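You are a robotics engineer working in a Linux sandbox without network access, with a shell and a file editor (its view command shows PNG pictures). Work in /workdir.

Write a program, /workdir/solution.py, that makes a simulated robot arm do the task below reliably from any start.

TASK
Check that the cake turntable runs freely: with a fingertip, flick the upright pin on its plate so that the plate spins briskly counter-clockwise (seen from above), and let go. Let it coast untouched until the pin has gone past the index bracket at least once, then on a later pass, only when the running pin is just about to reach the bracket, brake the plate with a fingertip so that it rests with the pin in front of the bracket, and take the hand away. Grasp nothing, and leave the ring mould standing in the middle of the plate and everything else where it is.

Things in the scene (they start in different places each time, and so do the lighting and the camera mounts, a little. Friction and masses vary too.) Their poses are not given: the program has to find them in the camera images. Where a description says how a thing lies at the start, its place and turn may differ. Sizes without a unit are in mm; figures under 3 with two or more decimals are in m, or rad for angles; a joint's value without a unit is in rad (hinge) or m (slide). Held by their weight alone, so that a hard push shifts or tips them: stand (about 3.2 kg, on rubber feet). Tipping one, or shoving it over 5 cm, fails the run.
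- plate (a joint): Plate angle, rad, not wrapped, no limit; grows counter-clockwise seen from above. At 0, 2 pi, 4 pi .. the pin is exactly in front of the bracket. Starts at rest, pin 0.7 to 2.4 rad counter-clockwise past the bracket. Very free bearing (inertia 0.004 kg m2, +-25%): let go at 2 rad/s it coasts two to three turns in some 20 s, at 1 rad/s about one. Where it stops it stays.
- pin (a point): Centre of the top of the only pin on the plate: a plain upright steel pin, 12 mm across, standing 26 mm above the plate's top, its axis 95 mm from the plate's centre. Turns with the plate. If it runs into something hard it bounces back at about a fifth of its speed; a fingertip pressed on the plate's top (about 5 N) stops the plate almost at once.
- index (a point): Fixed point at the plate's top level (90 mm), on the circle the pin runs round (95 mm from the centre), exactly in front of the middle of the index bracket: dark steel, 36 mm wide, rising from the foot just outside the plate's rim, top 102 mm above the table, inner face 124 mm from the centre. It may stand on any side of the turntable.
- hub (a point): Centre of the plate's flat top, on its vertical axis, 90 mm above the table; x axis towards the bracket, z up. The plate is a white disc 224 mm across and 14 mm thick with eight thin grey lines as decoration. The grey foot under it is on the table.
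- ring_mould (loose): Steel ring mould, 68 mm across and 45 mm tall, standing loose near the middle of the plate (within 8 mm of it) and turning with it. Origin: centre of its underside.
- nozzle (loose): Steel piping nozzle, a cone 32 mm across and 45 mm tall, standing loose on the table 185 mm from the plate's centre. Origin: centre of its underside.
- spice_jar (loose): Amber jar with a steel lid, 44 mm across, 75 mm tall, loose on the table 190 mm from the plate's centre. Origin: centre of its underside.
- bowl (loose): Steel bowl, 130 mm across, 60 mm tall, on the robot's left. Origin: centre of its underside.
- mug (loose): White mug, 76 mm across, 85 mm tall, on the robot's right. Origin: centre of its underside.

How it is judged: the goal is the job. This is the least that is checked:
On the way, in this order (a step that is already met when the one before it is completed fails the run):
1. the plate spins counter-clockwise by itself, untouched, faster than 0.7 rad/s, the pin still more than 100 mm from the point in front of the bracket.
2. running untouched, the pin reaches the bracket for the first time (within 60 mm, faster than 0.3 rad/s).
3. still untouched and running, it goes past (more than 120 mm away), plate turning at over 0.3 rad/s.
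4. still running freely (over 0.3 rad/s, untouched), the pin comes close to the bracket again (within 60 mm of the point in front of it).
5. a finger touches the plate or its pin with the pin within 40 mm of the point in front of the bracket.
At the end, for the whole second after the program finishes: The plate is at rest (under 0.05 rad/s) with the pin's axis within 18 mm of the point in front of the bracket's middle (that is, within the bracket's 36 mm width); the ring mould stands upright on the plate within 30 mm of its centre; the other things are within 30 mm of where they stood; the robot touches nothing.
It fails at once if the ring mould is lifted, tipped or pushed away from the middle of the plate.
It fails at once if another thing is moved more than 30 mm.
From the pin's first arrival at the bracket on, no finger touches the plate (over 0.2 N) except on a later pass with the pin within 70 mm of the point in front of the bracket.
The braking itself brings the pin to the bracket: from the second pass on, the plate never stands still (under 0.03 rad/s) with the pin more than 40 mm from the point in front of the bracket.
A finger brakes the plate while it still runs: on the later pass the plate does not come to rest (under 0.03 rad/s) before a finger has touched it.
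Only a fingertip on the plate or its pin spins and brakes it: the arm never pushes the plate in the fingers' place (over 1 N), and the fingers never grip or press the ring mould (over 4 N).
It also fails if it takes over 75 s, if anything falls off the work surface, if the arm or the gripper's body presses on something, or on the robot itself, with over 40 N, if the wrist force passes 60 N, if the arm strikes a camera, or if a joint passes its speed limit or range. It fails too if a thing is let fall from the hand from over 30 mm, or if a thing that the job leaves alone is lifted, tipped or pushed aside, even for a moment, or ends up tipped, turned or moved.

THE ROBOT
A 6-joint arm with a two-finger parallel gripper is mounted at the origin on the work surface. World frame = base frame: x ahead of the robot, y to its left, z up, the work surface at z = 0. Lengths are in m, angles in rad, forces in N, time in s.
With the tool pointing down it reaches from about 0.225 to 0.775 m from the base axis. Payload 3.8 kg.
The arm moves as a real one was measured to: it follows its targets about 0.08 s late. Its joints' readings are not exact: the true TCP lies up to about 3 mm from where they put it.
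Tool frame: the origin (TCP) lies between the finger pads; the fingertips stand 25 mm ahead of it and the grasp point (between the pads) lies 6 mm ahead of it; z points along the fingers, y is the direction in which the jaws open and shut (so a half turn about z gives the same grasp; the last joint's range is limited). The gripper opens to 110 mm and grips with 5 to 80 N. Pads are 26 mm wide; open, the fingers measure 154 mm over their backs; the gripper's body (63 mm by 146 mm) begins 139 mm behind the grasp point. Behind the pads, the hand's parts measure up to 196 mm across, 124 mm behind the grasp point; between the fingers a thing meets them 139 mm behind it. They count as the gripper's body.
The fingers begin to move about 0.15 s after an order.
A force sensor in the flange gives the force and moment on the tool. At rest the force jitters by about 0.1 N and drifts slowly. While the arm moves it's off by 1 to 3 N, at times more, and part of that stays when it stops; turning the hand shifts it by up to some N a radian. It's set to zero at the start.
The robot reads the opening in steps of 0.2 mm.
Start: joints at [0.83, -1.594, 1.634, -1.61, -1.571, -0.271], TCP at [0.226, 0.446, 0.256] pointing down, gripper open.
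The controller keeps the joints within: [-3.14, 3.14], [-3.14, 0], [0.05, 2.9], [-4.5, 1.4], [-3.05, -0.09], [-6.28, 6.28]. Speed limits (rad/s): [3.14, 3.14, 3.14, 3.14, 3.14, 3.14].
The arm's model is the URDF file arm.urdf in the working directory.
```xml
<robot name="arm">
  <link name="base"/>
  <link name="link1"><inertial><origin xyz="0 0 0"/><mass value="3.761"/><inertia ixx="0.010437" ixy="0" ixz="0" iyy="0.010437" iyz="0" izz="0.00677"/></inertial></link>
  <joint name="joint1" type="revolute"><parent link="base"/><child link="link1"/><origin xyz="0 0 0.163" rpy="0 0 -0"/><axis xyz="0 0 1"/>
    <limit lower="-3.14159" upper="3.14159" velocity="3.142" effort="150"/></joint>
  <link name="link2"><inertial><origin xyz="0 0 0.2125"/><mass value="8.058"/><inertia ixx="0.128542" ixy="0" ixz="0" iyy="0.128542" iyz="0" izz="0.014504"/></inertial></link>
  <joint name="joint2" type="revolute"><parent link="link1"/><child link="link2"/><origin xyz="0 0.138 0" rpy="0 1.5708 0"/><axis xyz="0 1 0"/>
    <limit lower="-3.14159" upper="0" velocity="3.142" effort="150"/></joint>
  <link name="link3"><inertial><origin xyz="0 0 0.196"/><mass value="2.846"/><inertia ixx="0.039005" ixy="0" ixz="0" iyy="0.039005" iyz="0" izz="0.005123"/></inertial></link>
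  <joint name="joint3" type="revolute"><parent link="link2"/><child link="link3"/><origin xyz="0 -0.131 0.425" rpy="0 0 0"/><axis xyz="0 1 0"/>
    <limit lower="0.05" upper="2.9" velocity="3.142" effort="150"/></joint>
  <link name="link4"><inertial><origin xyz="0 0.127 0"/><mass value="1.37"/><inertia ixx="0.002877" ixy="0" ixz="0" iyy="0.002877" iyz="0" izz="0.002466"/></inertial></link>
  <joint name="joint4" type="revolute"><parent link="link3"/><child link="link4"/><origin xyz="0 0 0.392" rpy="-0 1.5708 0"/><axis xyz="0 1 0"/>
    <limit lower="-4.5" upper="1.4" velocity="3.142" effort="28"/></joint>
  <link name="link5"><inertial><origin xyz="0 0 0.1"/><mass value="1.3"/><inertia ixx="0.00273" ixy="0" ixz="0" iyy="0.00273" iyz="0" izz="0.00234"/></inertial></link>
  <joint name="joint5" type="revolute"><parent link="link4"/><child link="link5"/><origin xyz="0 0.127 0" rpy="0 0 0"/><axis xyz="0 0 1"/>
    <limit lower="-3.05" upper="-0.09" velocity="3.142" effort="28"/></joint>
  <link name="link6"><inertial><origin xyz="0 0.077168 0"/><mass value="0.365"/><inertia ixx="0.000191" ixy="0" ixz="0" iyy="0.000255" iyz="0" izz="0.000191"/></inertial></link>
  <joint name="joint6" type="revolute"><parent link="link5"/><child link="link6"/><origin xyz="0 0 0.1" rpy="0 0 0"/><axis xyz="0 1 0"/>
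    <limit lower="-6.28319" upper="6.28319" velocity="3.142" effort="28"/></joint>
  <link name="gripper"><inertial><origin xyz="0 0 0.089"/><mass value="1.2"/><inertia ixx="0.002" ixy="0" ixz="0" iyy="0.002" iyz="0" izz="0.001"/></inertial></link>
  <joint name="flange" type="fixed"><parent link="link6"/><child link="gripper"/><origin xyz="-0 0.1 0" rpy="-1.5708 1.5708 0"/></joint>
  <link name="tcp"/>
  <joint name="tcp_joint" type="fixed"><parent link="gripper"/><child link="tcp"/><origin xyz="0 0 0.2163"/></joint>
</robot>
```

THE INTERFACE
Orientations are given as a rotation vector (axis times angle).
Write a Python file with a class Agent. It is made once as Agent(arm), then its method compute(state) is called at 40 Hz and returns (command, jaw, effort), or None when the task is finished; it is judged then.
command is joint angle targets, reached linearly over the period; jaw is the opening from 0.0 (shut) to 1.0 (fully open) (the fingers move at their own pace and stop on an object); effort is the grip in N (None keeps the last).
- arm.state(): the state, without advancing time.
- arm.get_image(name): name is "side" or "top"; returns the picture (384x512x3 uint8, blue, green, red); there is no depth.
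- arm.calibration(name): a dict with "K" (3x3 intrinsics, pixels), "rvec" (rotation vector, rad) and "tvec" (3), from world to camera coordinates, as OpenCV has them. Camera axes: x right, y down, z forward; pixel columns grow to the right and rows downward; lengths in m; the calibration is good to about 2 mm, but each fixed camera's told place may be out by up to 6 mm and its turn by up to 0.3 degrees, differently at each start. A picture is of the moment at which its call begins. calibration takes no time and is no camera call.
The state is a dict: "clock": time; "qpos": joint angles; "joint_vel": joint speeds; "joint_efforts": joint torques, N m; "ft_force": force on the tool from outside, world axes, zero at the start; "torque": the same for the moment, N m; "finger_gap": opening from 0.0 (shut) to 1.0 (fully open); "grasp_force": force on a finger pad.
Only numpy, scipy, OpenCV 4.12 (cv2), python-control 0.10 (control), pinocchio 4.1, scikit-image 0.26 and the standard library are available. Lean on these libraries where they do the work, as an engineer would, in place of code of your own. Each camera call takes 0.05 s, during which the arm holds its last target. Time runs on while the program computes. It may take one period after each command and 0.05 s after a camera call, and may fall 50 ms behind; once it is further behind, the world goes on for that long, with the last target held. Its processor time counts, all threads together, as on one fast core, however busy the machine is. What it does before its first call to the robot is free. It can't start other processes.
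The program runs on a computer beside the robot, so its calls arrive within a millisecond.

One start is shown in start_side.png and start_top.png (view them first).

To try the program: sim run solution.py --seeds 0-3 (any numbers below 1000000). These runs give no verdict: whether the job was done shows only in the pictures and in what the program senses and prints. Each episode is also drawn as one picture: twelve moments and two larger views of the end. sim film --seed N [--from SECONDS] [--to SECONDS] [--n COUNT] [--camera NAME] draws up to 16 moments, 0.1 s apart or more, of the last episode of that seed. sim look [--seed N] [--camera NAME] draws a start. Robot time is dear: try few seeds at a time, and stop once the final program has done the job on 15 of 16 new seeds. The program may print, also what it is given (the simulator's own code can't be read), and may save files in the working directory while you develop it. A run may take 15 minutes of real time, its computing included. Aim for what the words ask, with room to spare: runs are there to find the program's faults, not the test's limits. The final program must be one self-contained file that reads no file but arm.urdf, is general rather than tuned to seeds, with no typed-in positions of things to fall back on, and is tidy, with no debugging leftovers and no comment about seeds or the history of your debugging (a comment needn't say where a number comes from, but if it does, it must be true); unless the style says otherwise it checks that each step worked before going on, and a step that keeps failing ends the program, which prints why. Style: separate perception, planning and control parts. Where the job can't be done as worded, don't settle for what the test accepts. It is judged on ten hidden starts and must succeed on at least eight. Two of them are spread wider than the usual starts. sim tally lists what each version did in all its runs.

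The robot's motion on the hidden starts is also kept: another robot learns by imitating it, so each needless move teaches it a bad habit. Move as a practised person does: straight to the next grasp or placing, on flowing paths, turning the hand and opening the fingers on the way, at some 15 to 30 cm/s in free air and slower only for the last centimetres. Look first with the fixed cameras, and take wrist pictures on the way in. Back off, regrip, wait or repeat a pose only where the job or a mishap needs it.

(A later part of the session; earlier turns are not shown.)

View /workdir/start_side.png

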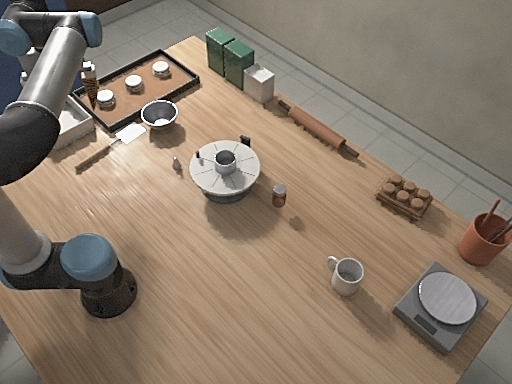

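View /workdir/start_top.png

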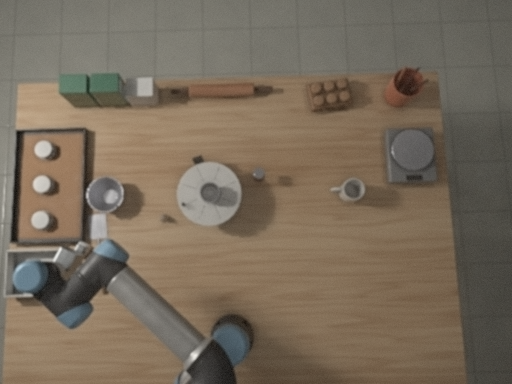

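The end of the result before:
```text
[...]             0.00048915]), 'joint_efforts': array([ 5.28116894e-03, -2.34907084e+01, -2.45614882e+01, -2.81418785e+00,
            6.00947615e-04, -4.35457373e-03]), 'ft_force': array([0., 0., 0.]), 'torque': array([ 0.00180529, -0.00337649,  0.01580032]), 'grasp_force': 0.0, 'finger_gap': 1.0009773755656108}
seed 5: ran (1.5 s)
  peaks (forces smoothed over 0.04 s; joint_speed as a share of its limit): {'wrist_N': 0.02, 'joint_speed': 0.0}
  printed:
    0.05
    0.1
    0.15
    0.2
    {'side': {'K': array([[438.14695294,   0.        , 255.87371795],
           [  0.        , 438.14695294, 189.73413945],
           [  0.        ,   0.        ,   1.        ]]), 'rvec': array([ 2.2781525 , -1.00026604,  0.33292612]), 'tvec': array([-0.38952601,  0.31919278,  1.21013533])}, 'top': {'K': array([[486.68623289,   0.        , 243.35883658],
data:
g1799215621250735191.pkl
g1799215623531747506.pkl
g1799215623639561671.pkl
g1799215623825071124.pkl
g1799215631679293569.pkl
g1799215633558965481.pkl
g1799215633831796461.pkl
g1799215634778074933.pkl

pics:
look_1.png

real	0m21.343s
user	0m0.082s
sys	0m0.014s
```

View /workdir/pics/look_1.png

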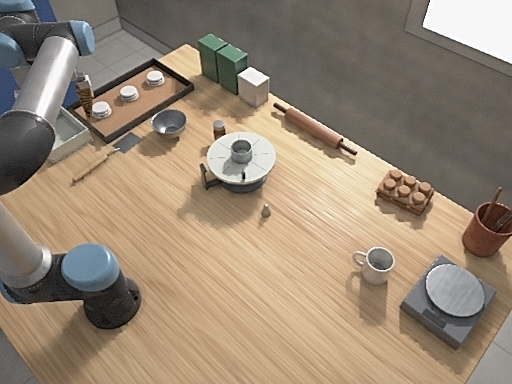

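```bash
cd /workdir; cat > v.py <<'E'
import pickle,glob,cv2,numpy as np
rows=[]
for f in sorted(glob.glob('data/g*.pkl')):
    d=pickle.load(open(f,'rb'))
    r=[]
    for n in('side','top'):
        c=d['cal'][n]; R=cv2.Rodrigues(c['rvec'])[0]; print(n,-R.T@c['tvec'])
        im=d['im'][n][0]
        g=im.astype(int); m=((g.min(2)>130)&(g.max(2)-g.min(2)<28)).astype(np.float32)
        b=cv2.blur(m,(50,50)); M=np.zeros_like(b); M[110:280,140:340]=1
        y,x=np.unravel_index((b*M).argmax(),b.shape)
        r.append(cv2.resize(im[y-60:y+60,x-60:x+60],None,fx=4,fy=4,interpolation=cv2.INTER_CUBIC))
    rows.append(np.hstack(r))
cv2.imwrite('pics/a.png',np.vstack([np.hstack(rows[i:i+2]) for i in range(0,8,2)]))
E
python3 v.py
```

View /workdir/pics/a.png

```text
side [-0.08188414 -0.64832527  1.12753292]
top [ 0.21053412 -0.06916222  1.75238443]
side [-0.1019044  -0.63879983  1.11381012]
top [ 0.23499323 -0.06900517  1.75860416]
side [-0.08145084 -0.66265417  1.11311457]
top [ 0.22804014 -0.07973477  1.73132503]
side [-0.0856107  -0.64439402  1.14928957]
top [ 0.22196351 -0.05220692  1.75769383]
side [-0.06625094 -0.67546839  1.14207572]
top [ 0.21159019 -0.08226513  1.75577329]
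side [-0.09885901 -0.65163626  1.13297799]
top [ 0.2204874  -0.05731913  1.74344615]
side [-0.08129883 -0.6620921   1.12637608]
top [ 0.24765402 -0.08331693  1.74585504]
side [-0.0998917  -0.66691357  1.13355026]
top [ 0.2073304  -0.0785893   1.73640067]
side [-0.066855   -0.6610019   1.15171807]
top [ 0.24248699 -0.06069832  1.74825996]
side [-0.06833744 -0.64612324  1.13578455]
top [ 0.22090004 -0.06985783  1.75707641]
```

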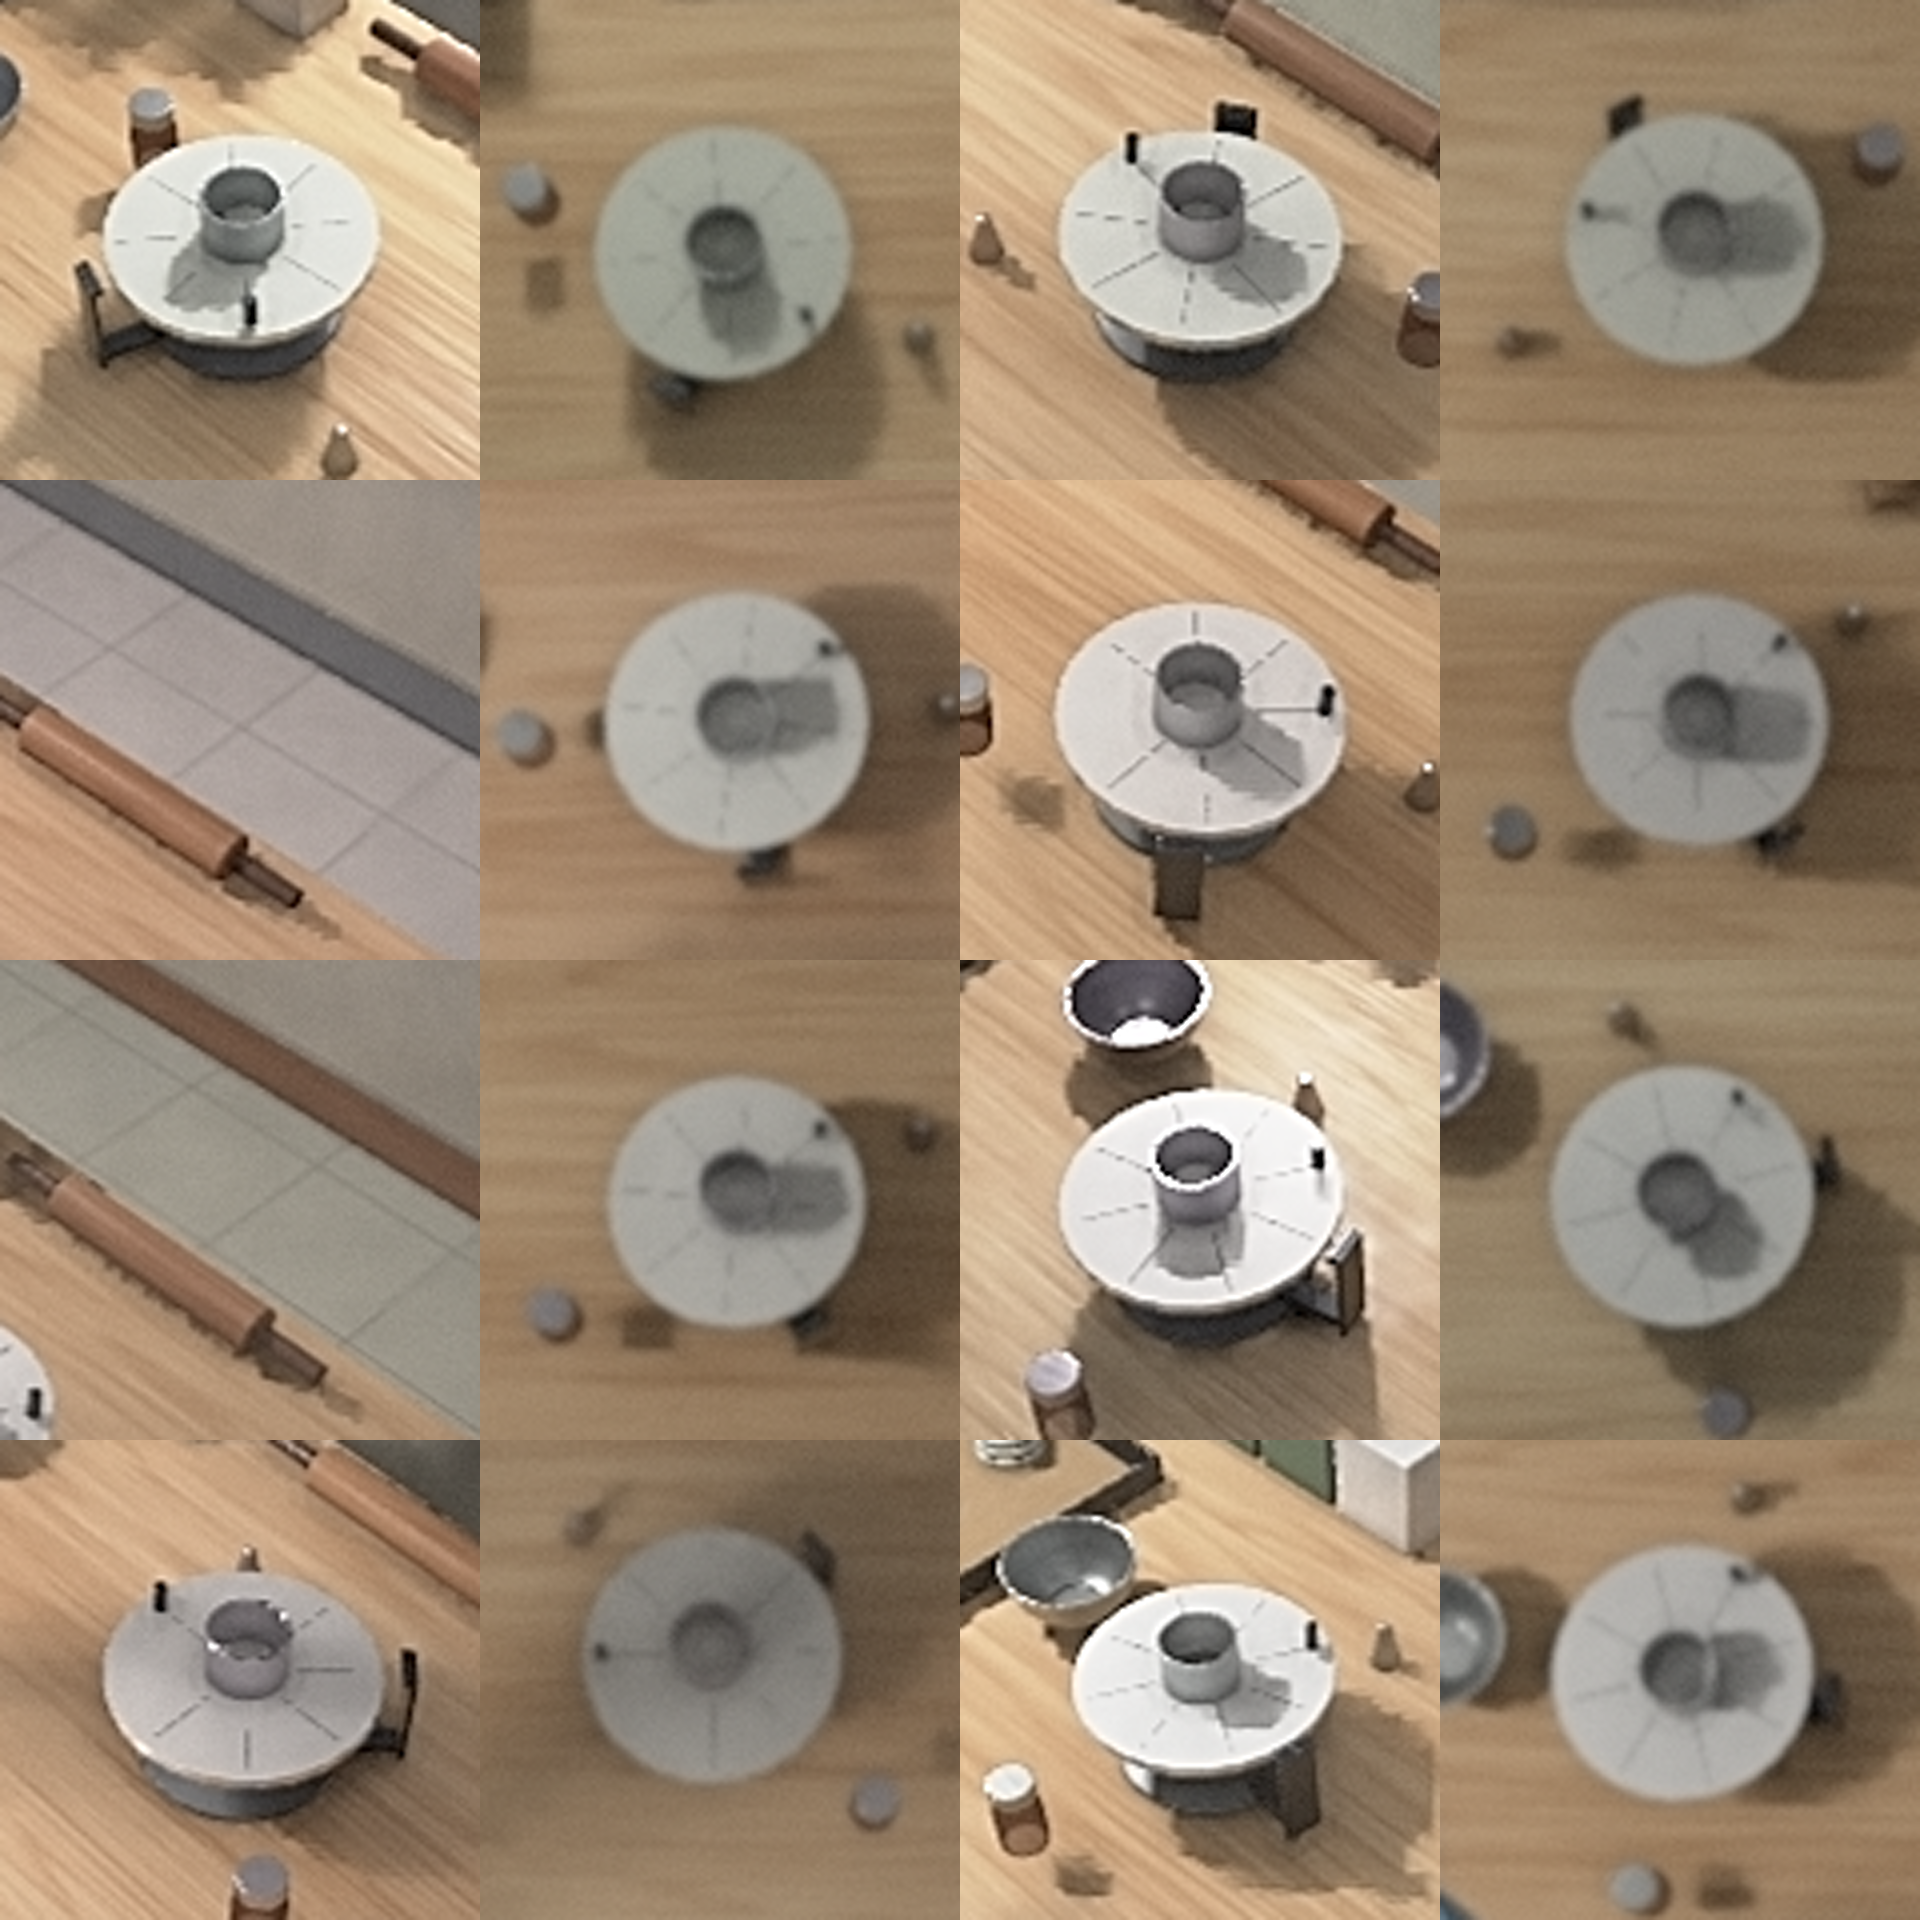

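```bash
cd /workdir; cat > p1.py <<'E'
"""Spin the cake turntable with a fingertip, let it coast, and brake it at the index bracket."""
import cv2
import numpy as np
import pinocchio as pin
from scipy.interpolate import BPoly, CubicSpline
from scipy.ndimage import gaussian_filter1d
from scipy.optimize import least_squares

cv2.setNumThreads(1)

# The turntable (m).
PLATE_R, PLATE_Z, PLATE_THICKNESS = 0.112, 0.090, 0.014
PIN_ORBIT, PIN_R, PIN_TOP = 0.095, 0.006, 0.116
BRACKET_R, BRACKET_WIDTH, BRACKET_TOP = 0.124, 0.036, 0.102
PIN_START_RANGE = (0.7, 2.4)
TURN = 2 * np.pi


class Failure(Exception):
    """A step did not work; the text says why."""


def wrap(angle):
    return (angle + np.pi) % TURN - np.pi


def polar(centre, angle, radius, z, sideways=0.0):
    """World points round a centre; `sideways` is along the counter-clockwise tangent."""
    c, s = np.cos(angle), np.sin(angle)
    return np.stack(np.broadcast_arrays(centre[0] + radius * c - sideways * s,
                                        centre[1] + radius * s + sideways * c, z), axis=-1)


# ---------------------------------------------------------------- perception

class Camera:
    """A fixed camera. It keeps its own estimate of the plate's centre, so that
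    its calibration error drops out of the angles it measures."""

    ANGLES = np.radians(np.arange(360.0))

    def __init__(self, name, calibration):
        self.name = name
        self.K = np.asarray(calibration["K"], float)
        self.R = cv2.Rodrigues(np.asarray(calibration["rvec"], float))[0]
        self.t = np.asarray(calibration["tvec"], float).ravel()
        self.position = -self.R.T @ self.t
        self.centre = None

    def project(self, points):
        p = (points @ self.R.T + self.t) @ self.K.T
        return (p[..., :2] / p[..., 2:]).astype(np.float32)

    def sample(self, image, points):
        """Image values at an array of world points."""
        pixels = self.project(points).reshape(len(points), -1, 2)
        values = cv2.remap(image, pixels, None, cv2.INTER_LINEAR, borderMode=cv2.BORDER_REPLICATE)
        return values.reshape(points.shape[:-1])

    def bearing(self, centre):
        """Direction in which the camera stands, seen from a point on the table."""
        dx, dy = self.position[:2] - centre
        return np.arctan2(dy, dx)


def brightness(image):
    return image.astype(np.float32).mean(axis=2)


def whiteness(image):
    """The weakest colour channel: high on the plate, low on wood and on dark things."""
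    return image.min(axis=2).astype(np.float32)


def search_plate(cameras, images):
    """Rough centre of the plate: where all cameras see a white disc of its size."""
    step = 0.004
    xs, ys = np.arange(0.05, 0.95, step), np.arange(-0.65, 0.65, step)
    grid = np.stack(np.broadcast_arrays(xs[:, None], ys[None, :], PLATE_Z), axis=-1)
    span = np.arange(-34, 35) * step
    r = np.hypot(span[:, None], span[None, :])
    inside = (r > PLATE_R - 0.030) & (r < PLATE_R - 0.004)
    outside = (r > PLATE_R + 0.004) & (r < PLATE_R + 0.024)
    kernel = (inside / inside.sum() - outside / outside.sum()).astype(np.float32)
    score = np.min([cv2.filter2D(np.log(cam.sample(whiteness(image), grid) + 30), -1, kernel)
                    for cam, image in zip(cameras, images)], axis=0)
    i, j = np.unravel_index(score.argmax(), score.shape)
    return np.array([xs[i], ys[j]])


def fit_plate(cam, image, centre):
    """Centre of the plate's top from its rim, as this camera sees it."""
    angles = cam.ANGLES[::3]
    radii = PLATE_R + np.arange(-0.020, 0.0201, 0.0005)
    white = whiteness(image)
    for _ in range(2):
        rays = cam.sample(white, polar(centre, angles[:, None], radii, PLATE_Z))
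        slope = gaussian_filter1d(rays, 3, axis=1, order=1)
        rim = polar(centre, angles, radii[slope.argmin(axis=1)], PLATE_Z)[:, :2]
        # Towards the camera the plate's side face shows and blurs the edge.
        side_face = ((cam.position[:2] - centre) @ [np.cos(angles), np.sin(angles)]
                     * PLATE_THICKNESS / (cam.position[2] - PLATE_Z))
        rim = rim[side_face < 0.004]
        fit = least_squares(lambda c: np.linalg.norm(rim - c, axis=1) - PLATE_R, centre,
                            loss="cauchy", f_scale=0.001)
        centre = fit.x
    if np.mean(np.abs(fit.fun) < 0.003) < 0.5:
        raise Failure(f"the {cam.name} camera does not show the plate's rim")
    return centre


def pin_contrast(cam, image):
    """For each degree of the pin's orbit: how much darker the place is than both its flanks."""
    heights = PLATE_Z + np.array([0.005, 0.009, 0.013, 0.017])
    axis = polar(cam.centre, cam.ANGLES[:, None], PIN_ORBIT, heights)
    across = polar((0, 0), cam.bearing(cam.centre), 0.0, 0.0, sideways=1.0)
    grey = brightness(image)

    def strip(*offsets):
        return np.mean([cam.sample(grey, axis + d * across) for d in offsets], axis=(0, 2))

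    core = strip(-0.003, 0.0, 0.003)
    left, right = strip(-0.011), strip(0.011)
    return 1 - core / (np.minimum(left, right) + 5), core


def bracket_contrast(cam, image):
    """For each degree round the plate: how much darker a bracket there would be than its flanks."""
    angles = cam.ANGLES[:, None, None]
    heights = np.linspace(0.055, BRACKET_TOP - 0.002, 10)[None, :, None]
    grey = brightness(image)
    half = BRACKET_WIDTH / 2

    def patch(sideways):
        points = polar(cam.centre, angles, BRACKET_R + 0.004, heights, sideways)
        # Leave out what lies behind or in front of the plate.
        ray = points - cam.position
        clear = np.ones(points.shape[:-1], bool)
        for z in (PLATE_Z, PLATE_Z - PLATE_THICKNESS):
            hit = cam.position + ray * ((z - cam.position[2]) / ray[..., 2:])
            clear &= np.linalg.norm(hit[..., :2] - cam.centre, axis=-1) > PLATE_R + 0.003
        values = np.log(cam.sample(grey, points) + 10)
        return (values * clear).sum(axis=(1, 2)) / np.maximum(clear.sum(axis=(1, 2)), 1)

    core = patch(np.linspace(-half + 0.002, half - 0.002, 9))
    flank = half + np.array([0.004, 0.008, 0.012])
    return (patch(-flank) + patch(flank)) / 2 - core
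E
cat > v2.py <<'E'
import pickle,glob,time
from p1 import *
rows=[]
for f in sorted(glob.glob('data/g*.pkl')):
    d=pickle.load(open(f,'rb'))
    cams=[Camera(n,d['cal'][n]) for n in('side','top')]; ims=[d['im'][c.name][0] for c in cams]
    t=time.time();c0=search_plate(cams,ims); r=[];s=''
    for c,im in zip(cams,ims):
        c.centre=fit_plate(c,im,c0)
        p,_=pin_contrast(c,im); b=bracket_contrast(c,im)
        def top2(p):
            i=p.argmax(); return '%3d %.2f (%.2f)'%(i,p[i],p[np.abs(wrap(c.ANGLES-c.ANGLES[i]))>.4].max())
        s+=' | %s pin %s br %s'%(np.round((c.centre-c0)*1e3,1),top2(p),top2(b))
        u=c.project(polar(c.centre,0,0,.09)).astype(int); k=4
        v=cv2.resize(im[u[1]-60:u[1]+60,u[0]-60:u[0]+60],None,fx=k,fy=k,interpolation=cv2.INTER_CUBIC)
        def dr(P,col):
            for q in c.project(P.reshape(-1,3)): cv2.circle(v,tuple(((q-u+60+.5)*k).astype(int).tolist()),1,col,-1)
        dr(polar(c.centre,c.ANGLES[::6],PLATE_R,.09),(0,0,255))
        dr(polar(c.centre,c.ANGLES[p.argmax()],.095,np.array([.09,.116])),(0,255,0))
        dr(polar(c.centre,c.ANGLES[b.argmax()],.124,np.linspace(.0,.102,10)[:,None],np.array([-.018,.018])),(255,255,0))
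        r.append(v)
    print(c0.round(3),s,'%.2f'%(time.time()-t)); rows.append(np.hstack(r))
cv2.imwrite('pics/a.png',np.vstack([np.hstack(rows[i:i+2]) for i in range(0,8,2)]))
E
python3 v2.py
```

View /workdir/pics/a.png

```text
[0.566 0.074]  | [  3.2 -12. ] pin 229 0.80 (0.09) br  79 0.90 (0.34) | [0.6 6. ] pin 230 0.43 (0.09) br 166 0.21 (0.11) 0.22
[ 0.618 -0.058]  | [-0.   1.4] pin  78 0.77 (0.09) br  29 1.68 (0.26) | [ 1.8 -0.8] pin  77 0.42 (0.08) br  30 0.89 (0.16) 0.16
[0.526 0.054]  | [-4.7 -0.3] pin 311 0.84 (0.12) br 186 0.68 (0.44) | [5.8 2.3] pin 309 0.34 (0.08) br 190 0.57 (0.30) 0.13
[ 0.586 -0.146]  | [3.  3.5] pin 311 0.79 (0.10) br 213 0.31 (0.12) | [ 3.3 -3.9] pin 313 0.37 (0.08) br 214 0.45 (0.27) 0.14
[0.562 0.002]  | [2.6 1.3] pin 309 0.75 (0.10) br 212 0.22 (0.15) | [ 2.6 -0.5] pin 310 0.36 (0.07) br 212 0.44 (0.29) 0.14
[0.442 0.086]  | [3.9 5.9] pin 327 0.90 (0.09) br   3 0.60 (0.57) | [2.3 0.7] pin 329 0.45 (0.07) br 282 0.44 (0.14) 0.13
[ 0.61  -0.038]  | [6.9 8.4] pin  91 0.76 (0.13) br 288 0.25 (0.19) | [-0.1  0.5] pin  92 0.42 (0.08) br 314 0.37 (0.08) 0.15
[0.542 0.21 ]  | [0.4 7.2] pin 330 0.72 (0.10) br 217 0.36 (0.34) | [ 3.7 -0.6] pin 332 0.37 (0.06) br 261 0.22 (0.16) 0.16
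[0.514 0.162]  | [-4.8 -6.9] pin 228 0.74 (0.08) br 104 0.89 (0.34) | [ 0.2 -0.6] pin 227 0.48 (0.08) br 105 0.80 (0.13) 0.14
[0.582 0.046]  | [-8.3  2.1] pin 210 0.72 (0.08) br 101 0.79 (0.43) | [ 6.6 -2.8] pin 209 0.44 (0.06) br 105 0.53 (0.18) 0.15
```

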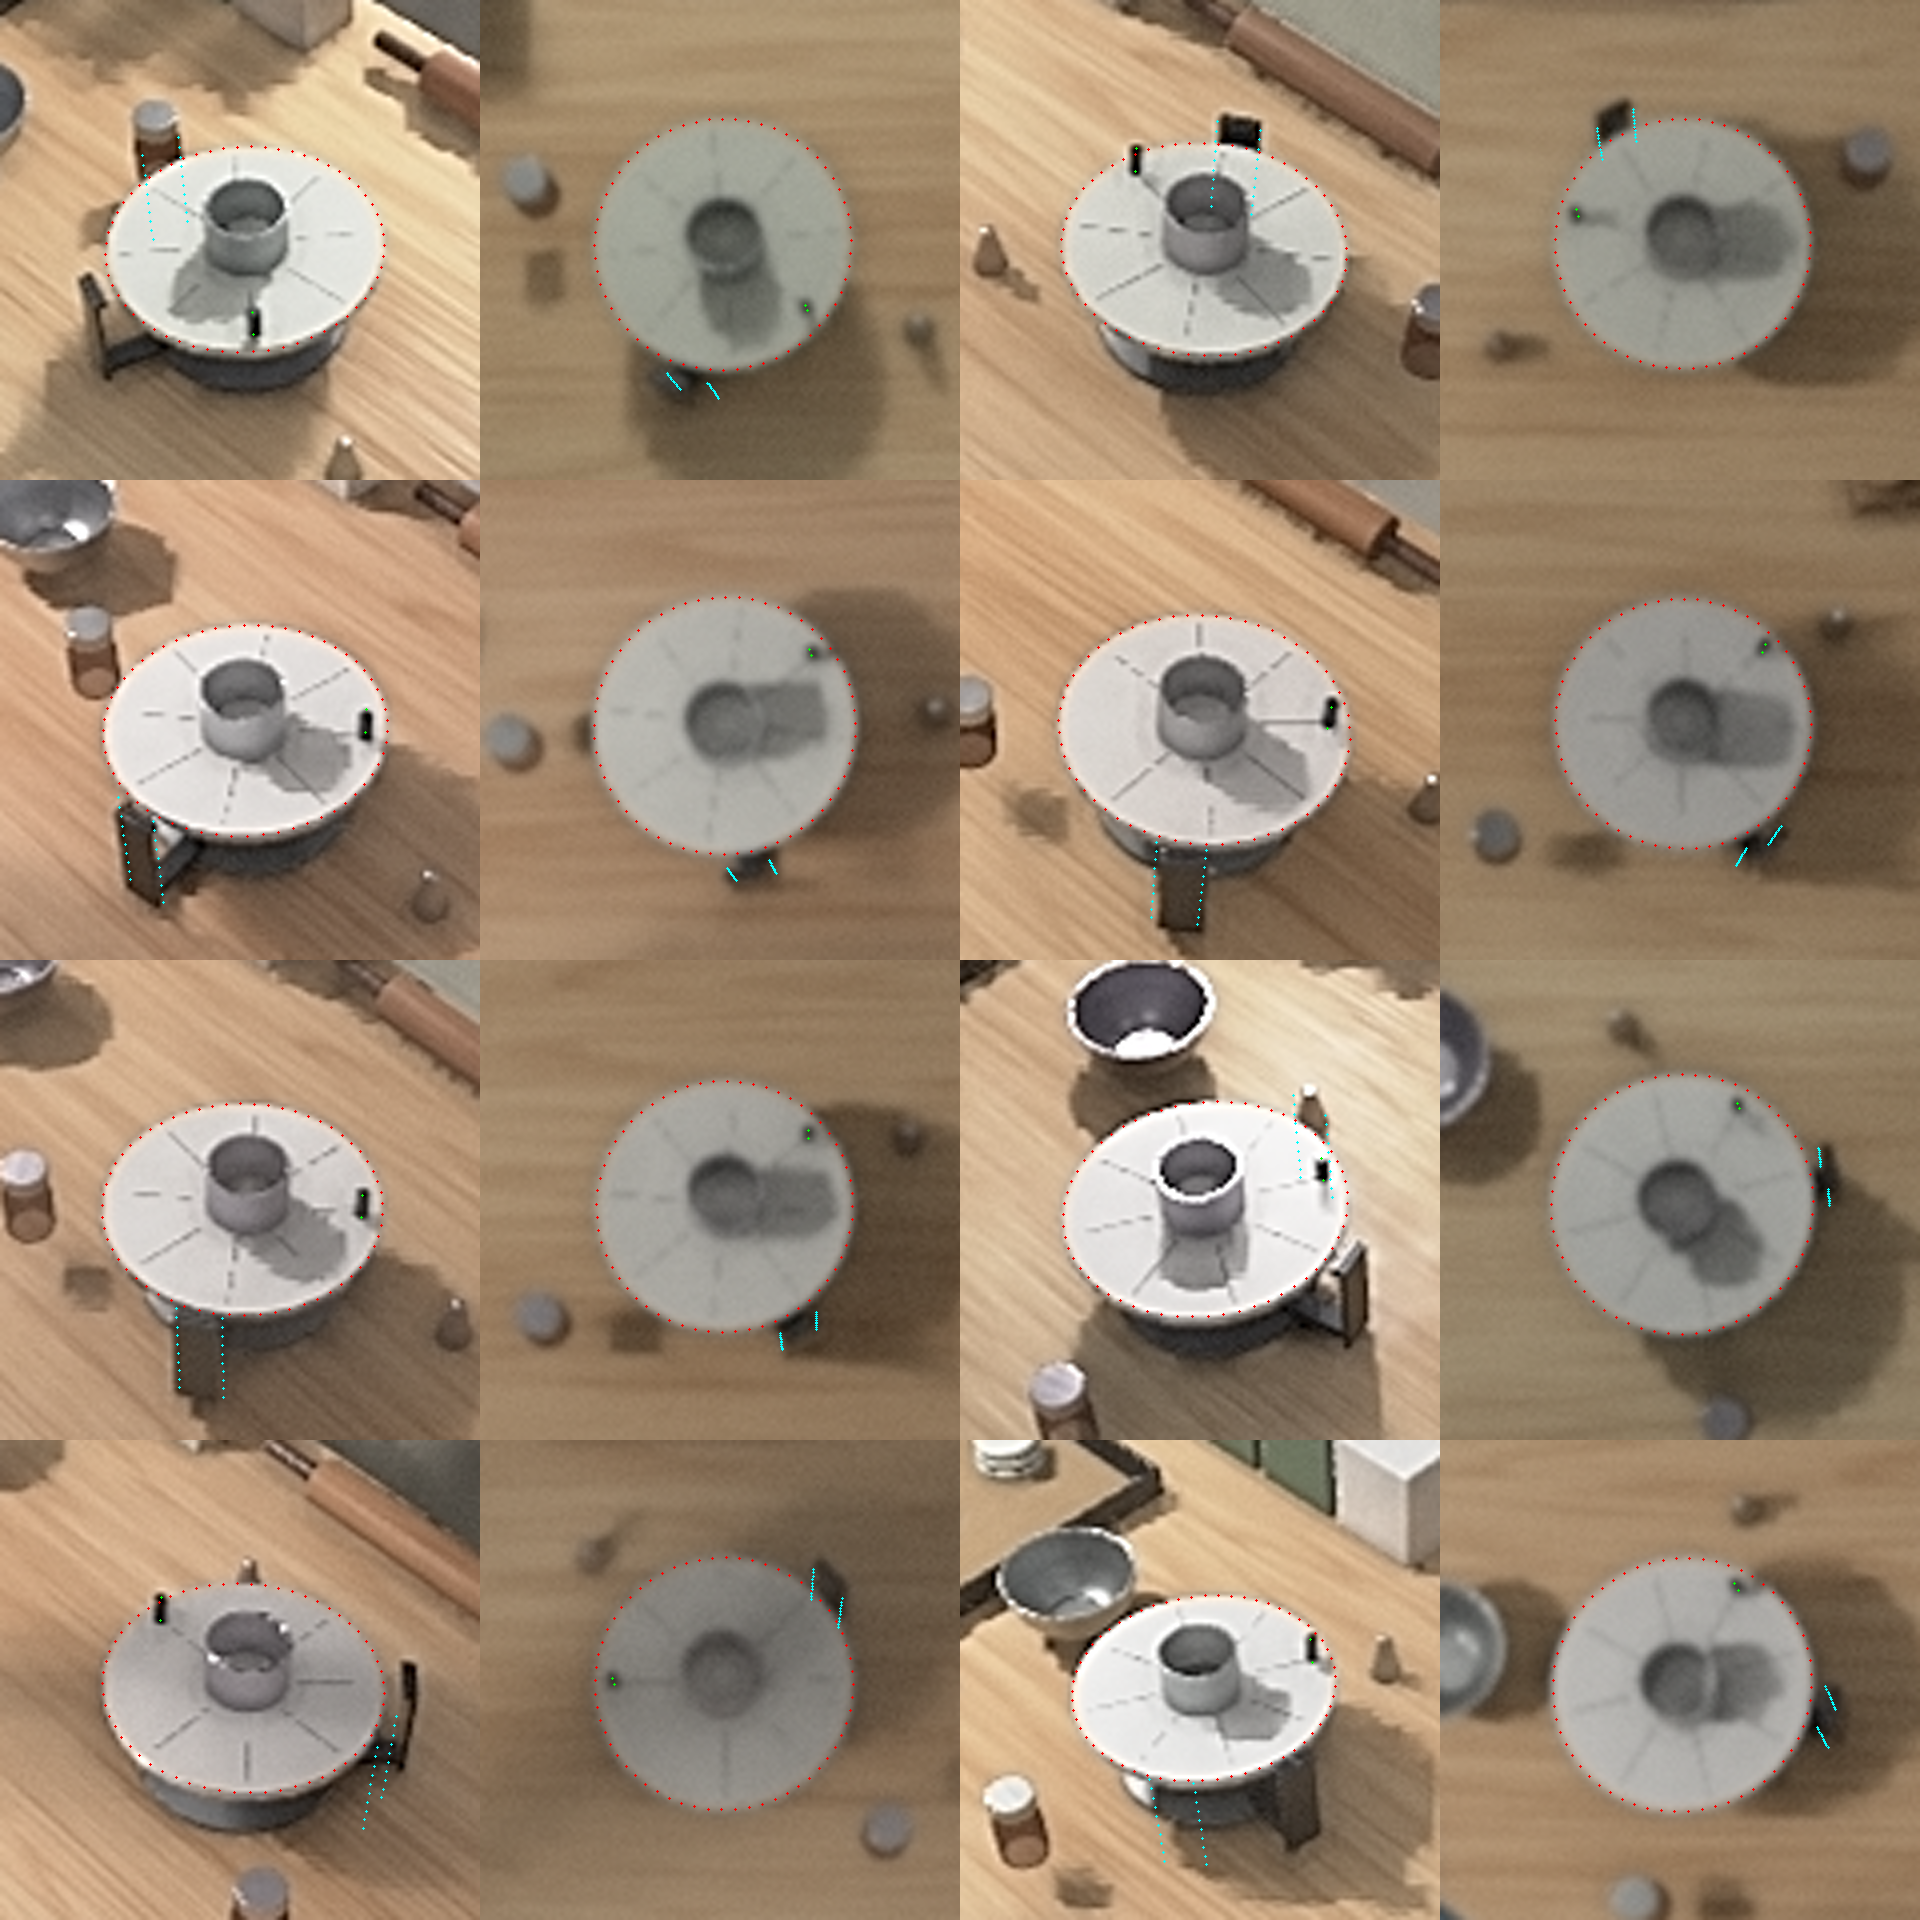

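```bash
cd /workdir; python3 - <<'E'
s=open('p1.py').read()
s=s[:s.index('def bracket_contrast')]
s=s.replace("BRACKET_R, BRACKET_WIDTH, BRACKET_TOP = 0.124, 0.036, 0.102","BRACKET_R, BRACKET_WIDTH, BRACKET_TOP, BRACKET_THICKNESS = 0.124, 0.036, 0.102, 0.010")
s+='''def behind_plate(cam, points):
    """Whether the camera's rays through these points also meet the plate."""
    ray = points - cam.position
    covered = np.zeros(points.shape[:-1], bool)
    for z in (PLATE_Z, PLATE_Z - PLATE_THICKNESS):
        hit = cam.position + ray * ((z - cam.position[2]) / ray[..., 2:])
        covered |= np.linalg.norm(hit[..., :2] - cam.centre, axis=-1) < PLATE_R + 0.002
    return covered


def bracket_contrast(cam, image, angles):
    """For each angle: the dark-to-light contrast summed along the outline of a bracket there."""
    axes = np.stack([polar((0, 0), angles, 1.0, 0.0), polar((0, 0), angles, 0.0, 0.0, 1.0),
                     polar((0, 0), angles, 0.0, 1.0)])
    half = np.array([BRACKET_THICKNESS, BRACKET_WIDTH, BRACKET_TOP]) / 2
    middle = polar(cam.centre, angles, BRACKET_R + half[0], half[2])
    view = cam.position - middle
    distance = np.linalg.norm(view, axis=1, keepdims=True)
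    facing = np.sum(axes * view, axis=2)
    pixel = distance / cam.K[0, 0]
    shade = np.log(brightness(image) + 10)
    score = np.zeros(len(angles))
    for along, a, b in ((0, 1, 2), (1, 2, 0), (2, 0, 1)):
        stations = np.arange(0.002 - half[along], half[along], 0.004)[None, :, None]
        normal = np.cross(axes[along], view / distance)
        foreshortening = np.linalg.norm(normal, axis=1)
        normal /= foreshortening[:, None]
        for sign in (-1, 1):
            # An edge lies on the outline where one of its faces is seen and the other is not.
            offset = sign * (np.sign(facing[a])[:, None] * half[a] * axes[a]
                             - np.sign(facing[b])[:, None] * half[b] * axes[b])
            edge = (middle + offset)[:, None] + stations * axes[along][:, None]
            outward = (normal * np.sign(np.sum(normal * offset, axis=1))[:, None] * pixel)[:, None]
            inner, outer = edge - 1.1 * outward, edge + 1.1 * outward
            step = np.tanh((cam.sample(shade, outer) - cam.sample(shade, inner)) / 0.5)
            step[behind_plate(cam, inner) | behind_plate(cam, outer)] = 0
            score += step.sum(axis=1) * foreshortening
    return score
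'''
open('p1.py','w').write(s)
E
cat > v2.py <<'E'
import pickle,glob,time,sys
from p1 import *
import p1
rows=[]
for f in sorted(glob.glob('data/g*.pkl')):
    d=pickle.load(open(f,'rb'))
    cams=[Camera(n,d['cal'][n]) for n in('side','top')]; ims=[d['im'][c.name][0] for c in cams]
    t=time.time();c0=search_plate(cams,ims); r=[];s='';B=[]
    def top2(p):
        i=p.argmax(); return '%3d %.2f (%.2f)'%(i,p[i],p[np.abs(wrap(c.ANGLES-c.ANGLES[i]))>.4].max())
    for c,im in zip(cams,ims):
        c.centre=fit_plate(c,im,c0)
        B.append(bracket_contrast(c,im,c.ANGLES)); s+=' | '+top2(B[-1])
    b=B[0]+B[1]; s+=' | '+top2(b); A=c.ANGLES[b.argmax()]
    for th in(.006,.008,.01,.012,.014):
        p1.BRACKET_THICKNESS=th; s+=' %.1f'%bracket_contrast(cams[0],ims[0],A+np.radians(np.arange(-3,3,.5))).max()
    p1.BRACKET_THICKNESS=.01
    for c,im in zip(cams,ims):
        u=c.project(polar(c.centre,A,.124,.06)).astype(int); k=8
        v=cv2.resize(im[u[1]-24:u[1]+24,u[0]-24:u[0]+24],None,fx=k,fy=k,interpolation=cv2.INTER_CUBIC)
        v=(255*(v/255.)**.6).astype(np.uint8)
        P=np.array([polar(c.centre,A,rr,z,w) for rr in(.124,.134) for z in(0,.102) for w in(-.018,.018)])
        q=((c.project(P)-u+24+.5)*k).astype(np.int32)
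        cv2.polylines(v,[cv2.convexHull(q)],True,(0,255,0),1)
        r.append(v)
    print(c0.round(3),s,'%.2f'%(time.time()-t)); rows.append(np.hstack(r))
cv2.imwrite('pics/a.png',np.vstack([np.hstack(rows[i:i+2]) for i in range(0,10,2)]))
E
python3 v2.py
```

View /workdir/pics/a.png

```text
[0.566 0.074]  | 155 27.36 (20.22) | 150 3.66 (1.58) | 154 28.61 (18.56) 27.6 27.8 27.5 27.9 25.3 0.29
[ 0.618 -0.058]  |  29 19.30 (6.30) |  30 16.24 (2.79) |  29 35.31 (9.01) 17.8 18.7 19.4 19.9 19.9 0.26
[0.526 0.054]  | 186 26.99 (5.45) | 188 10.48 (4.02) | 187 36.21 (8.90) 30.1 30.3 27.9 21.8 18.2 0.26
[ 0.586 -0.146]  | 215 26.97 (4.04) | 215 10.10 (6.53) | 215 37.06 (8.31) 22.7 26.0 27.0 25.8 22.4 0.21
[0.562 0.002]  | 213 15.62 (4.74) | 146 5.73 (2.34) | 212 17.34 (7.34) 15.1 15.9 15.9 16.1 15.6 0.24
[0.442 0.086]  | 288 28.06 (10.62) | 283 13.21 (1.08) | 287 38.81 (11.39) 23.8 26.8 28.2 27.4 19.5 0.30
[ 0.61  -0.038]  | 312 19.62 (4.12) | 315 12.21 (1.86) | 314 30.56 (4.43) -11.0 1.5 20.0 27.4 27.9 0.30
[0.542 0.21 ]  | 263 20.14 (10.41) | 263 5.61 (4.99) | 263 25.75 (15.11) 16.7 19.7 20.1 20.7 19.0 0.29
[0.514 0.162]  | 104 18.72 (5.55) | 103 16.50 (3.98) | 104 35.02 (6.16) 17.3 18.8 18.7 18.9 16.7 0.29
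[0.582 0.046]  | 100 11.33 (7.04) |  99 19.59 (5.10) | 100 30.76 (8.17) 14.8 12.3 11.4 11.7 11.4 0.27
```

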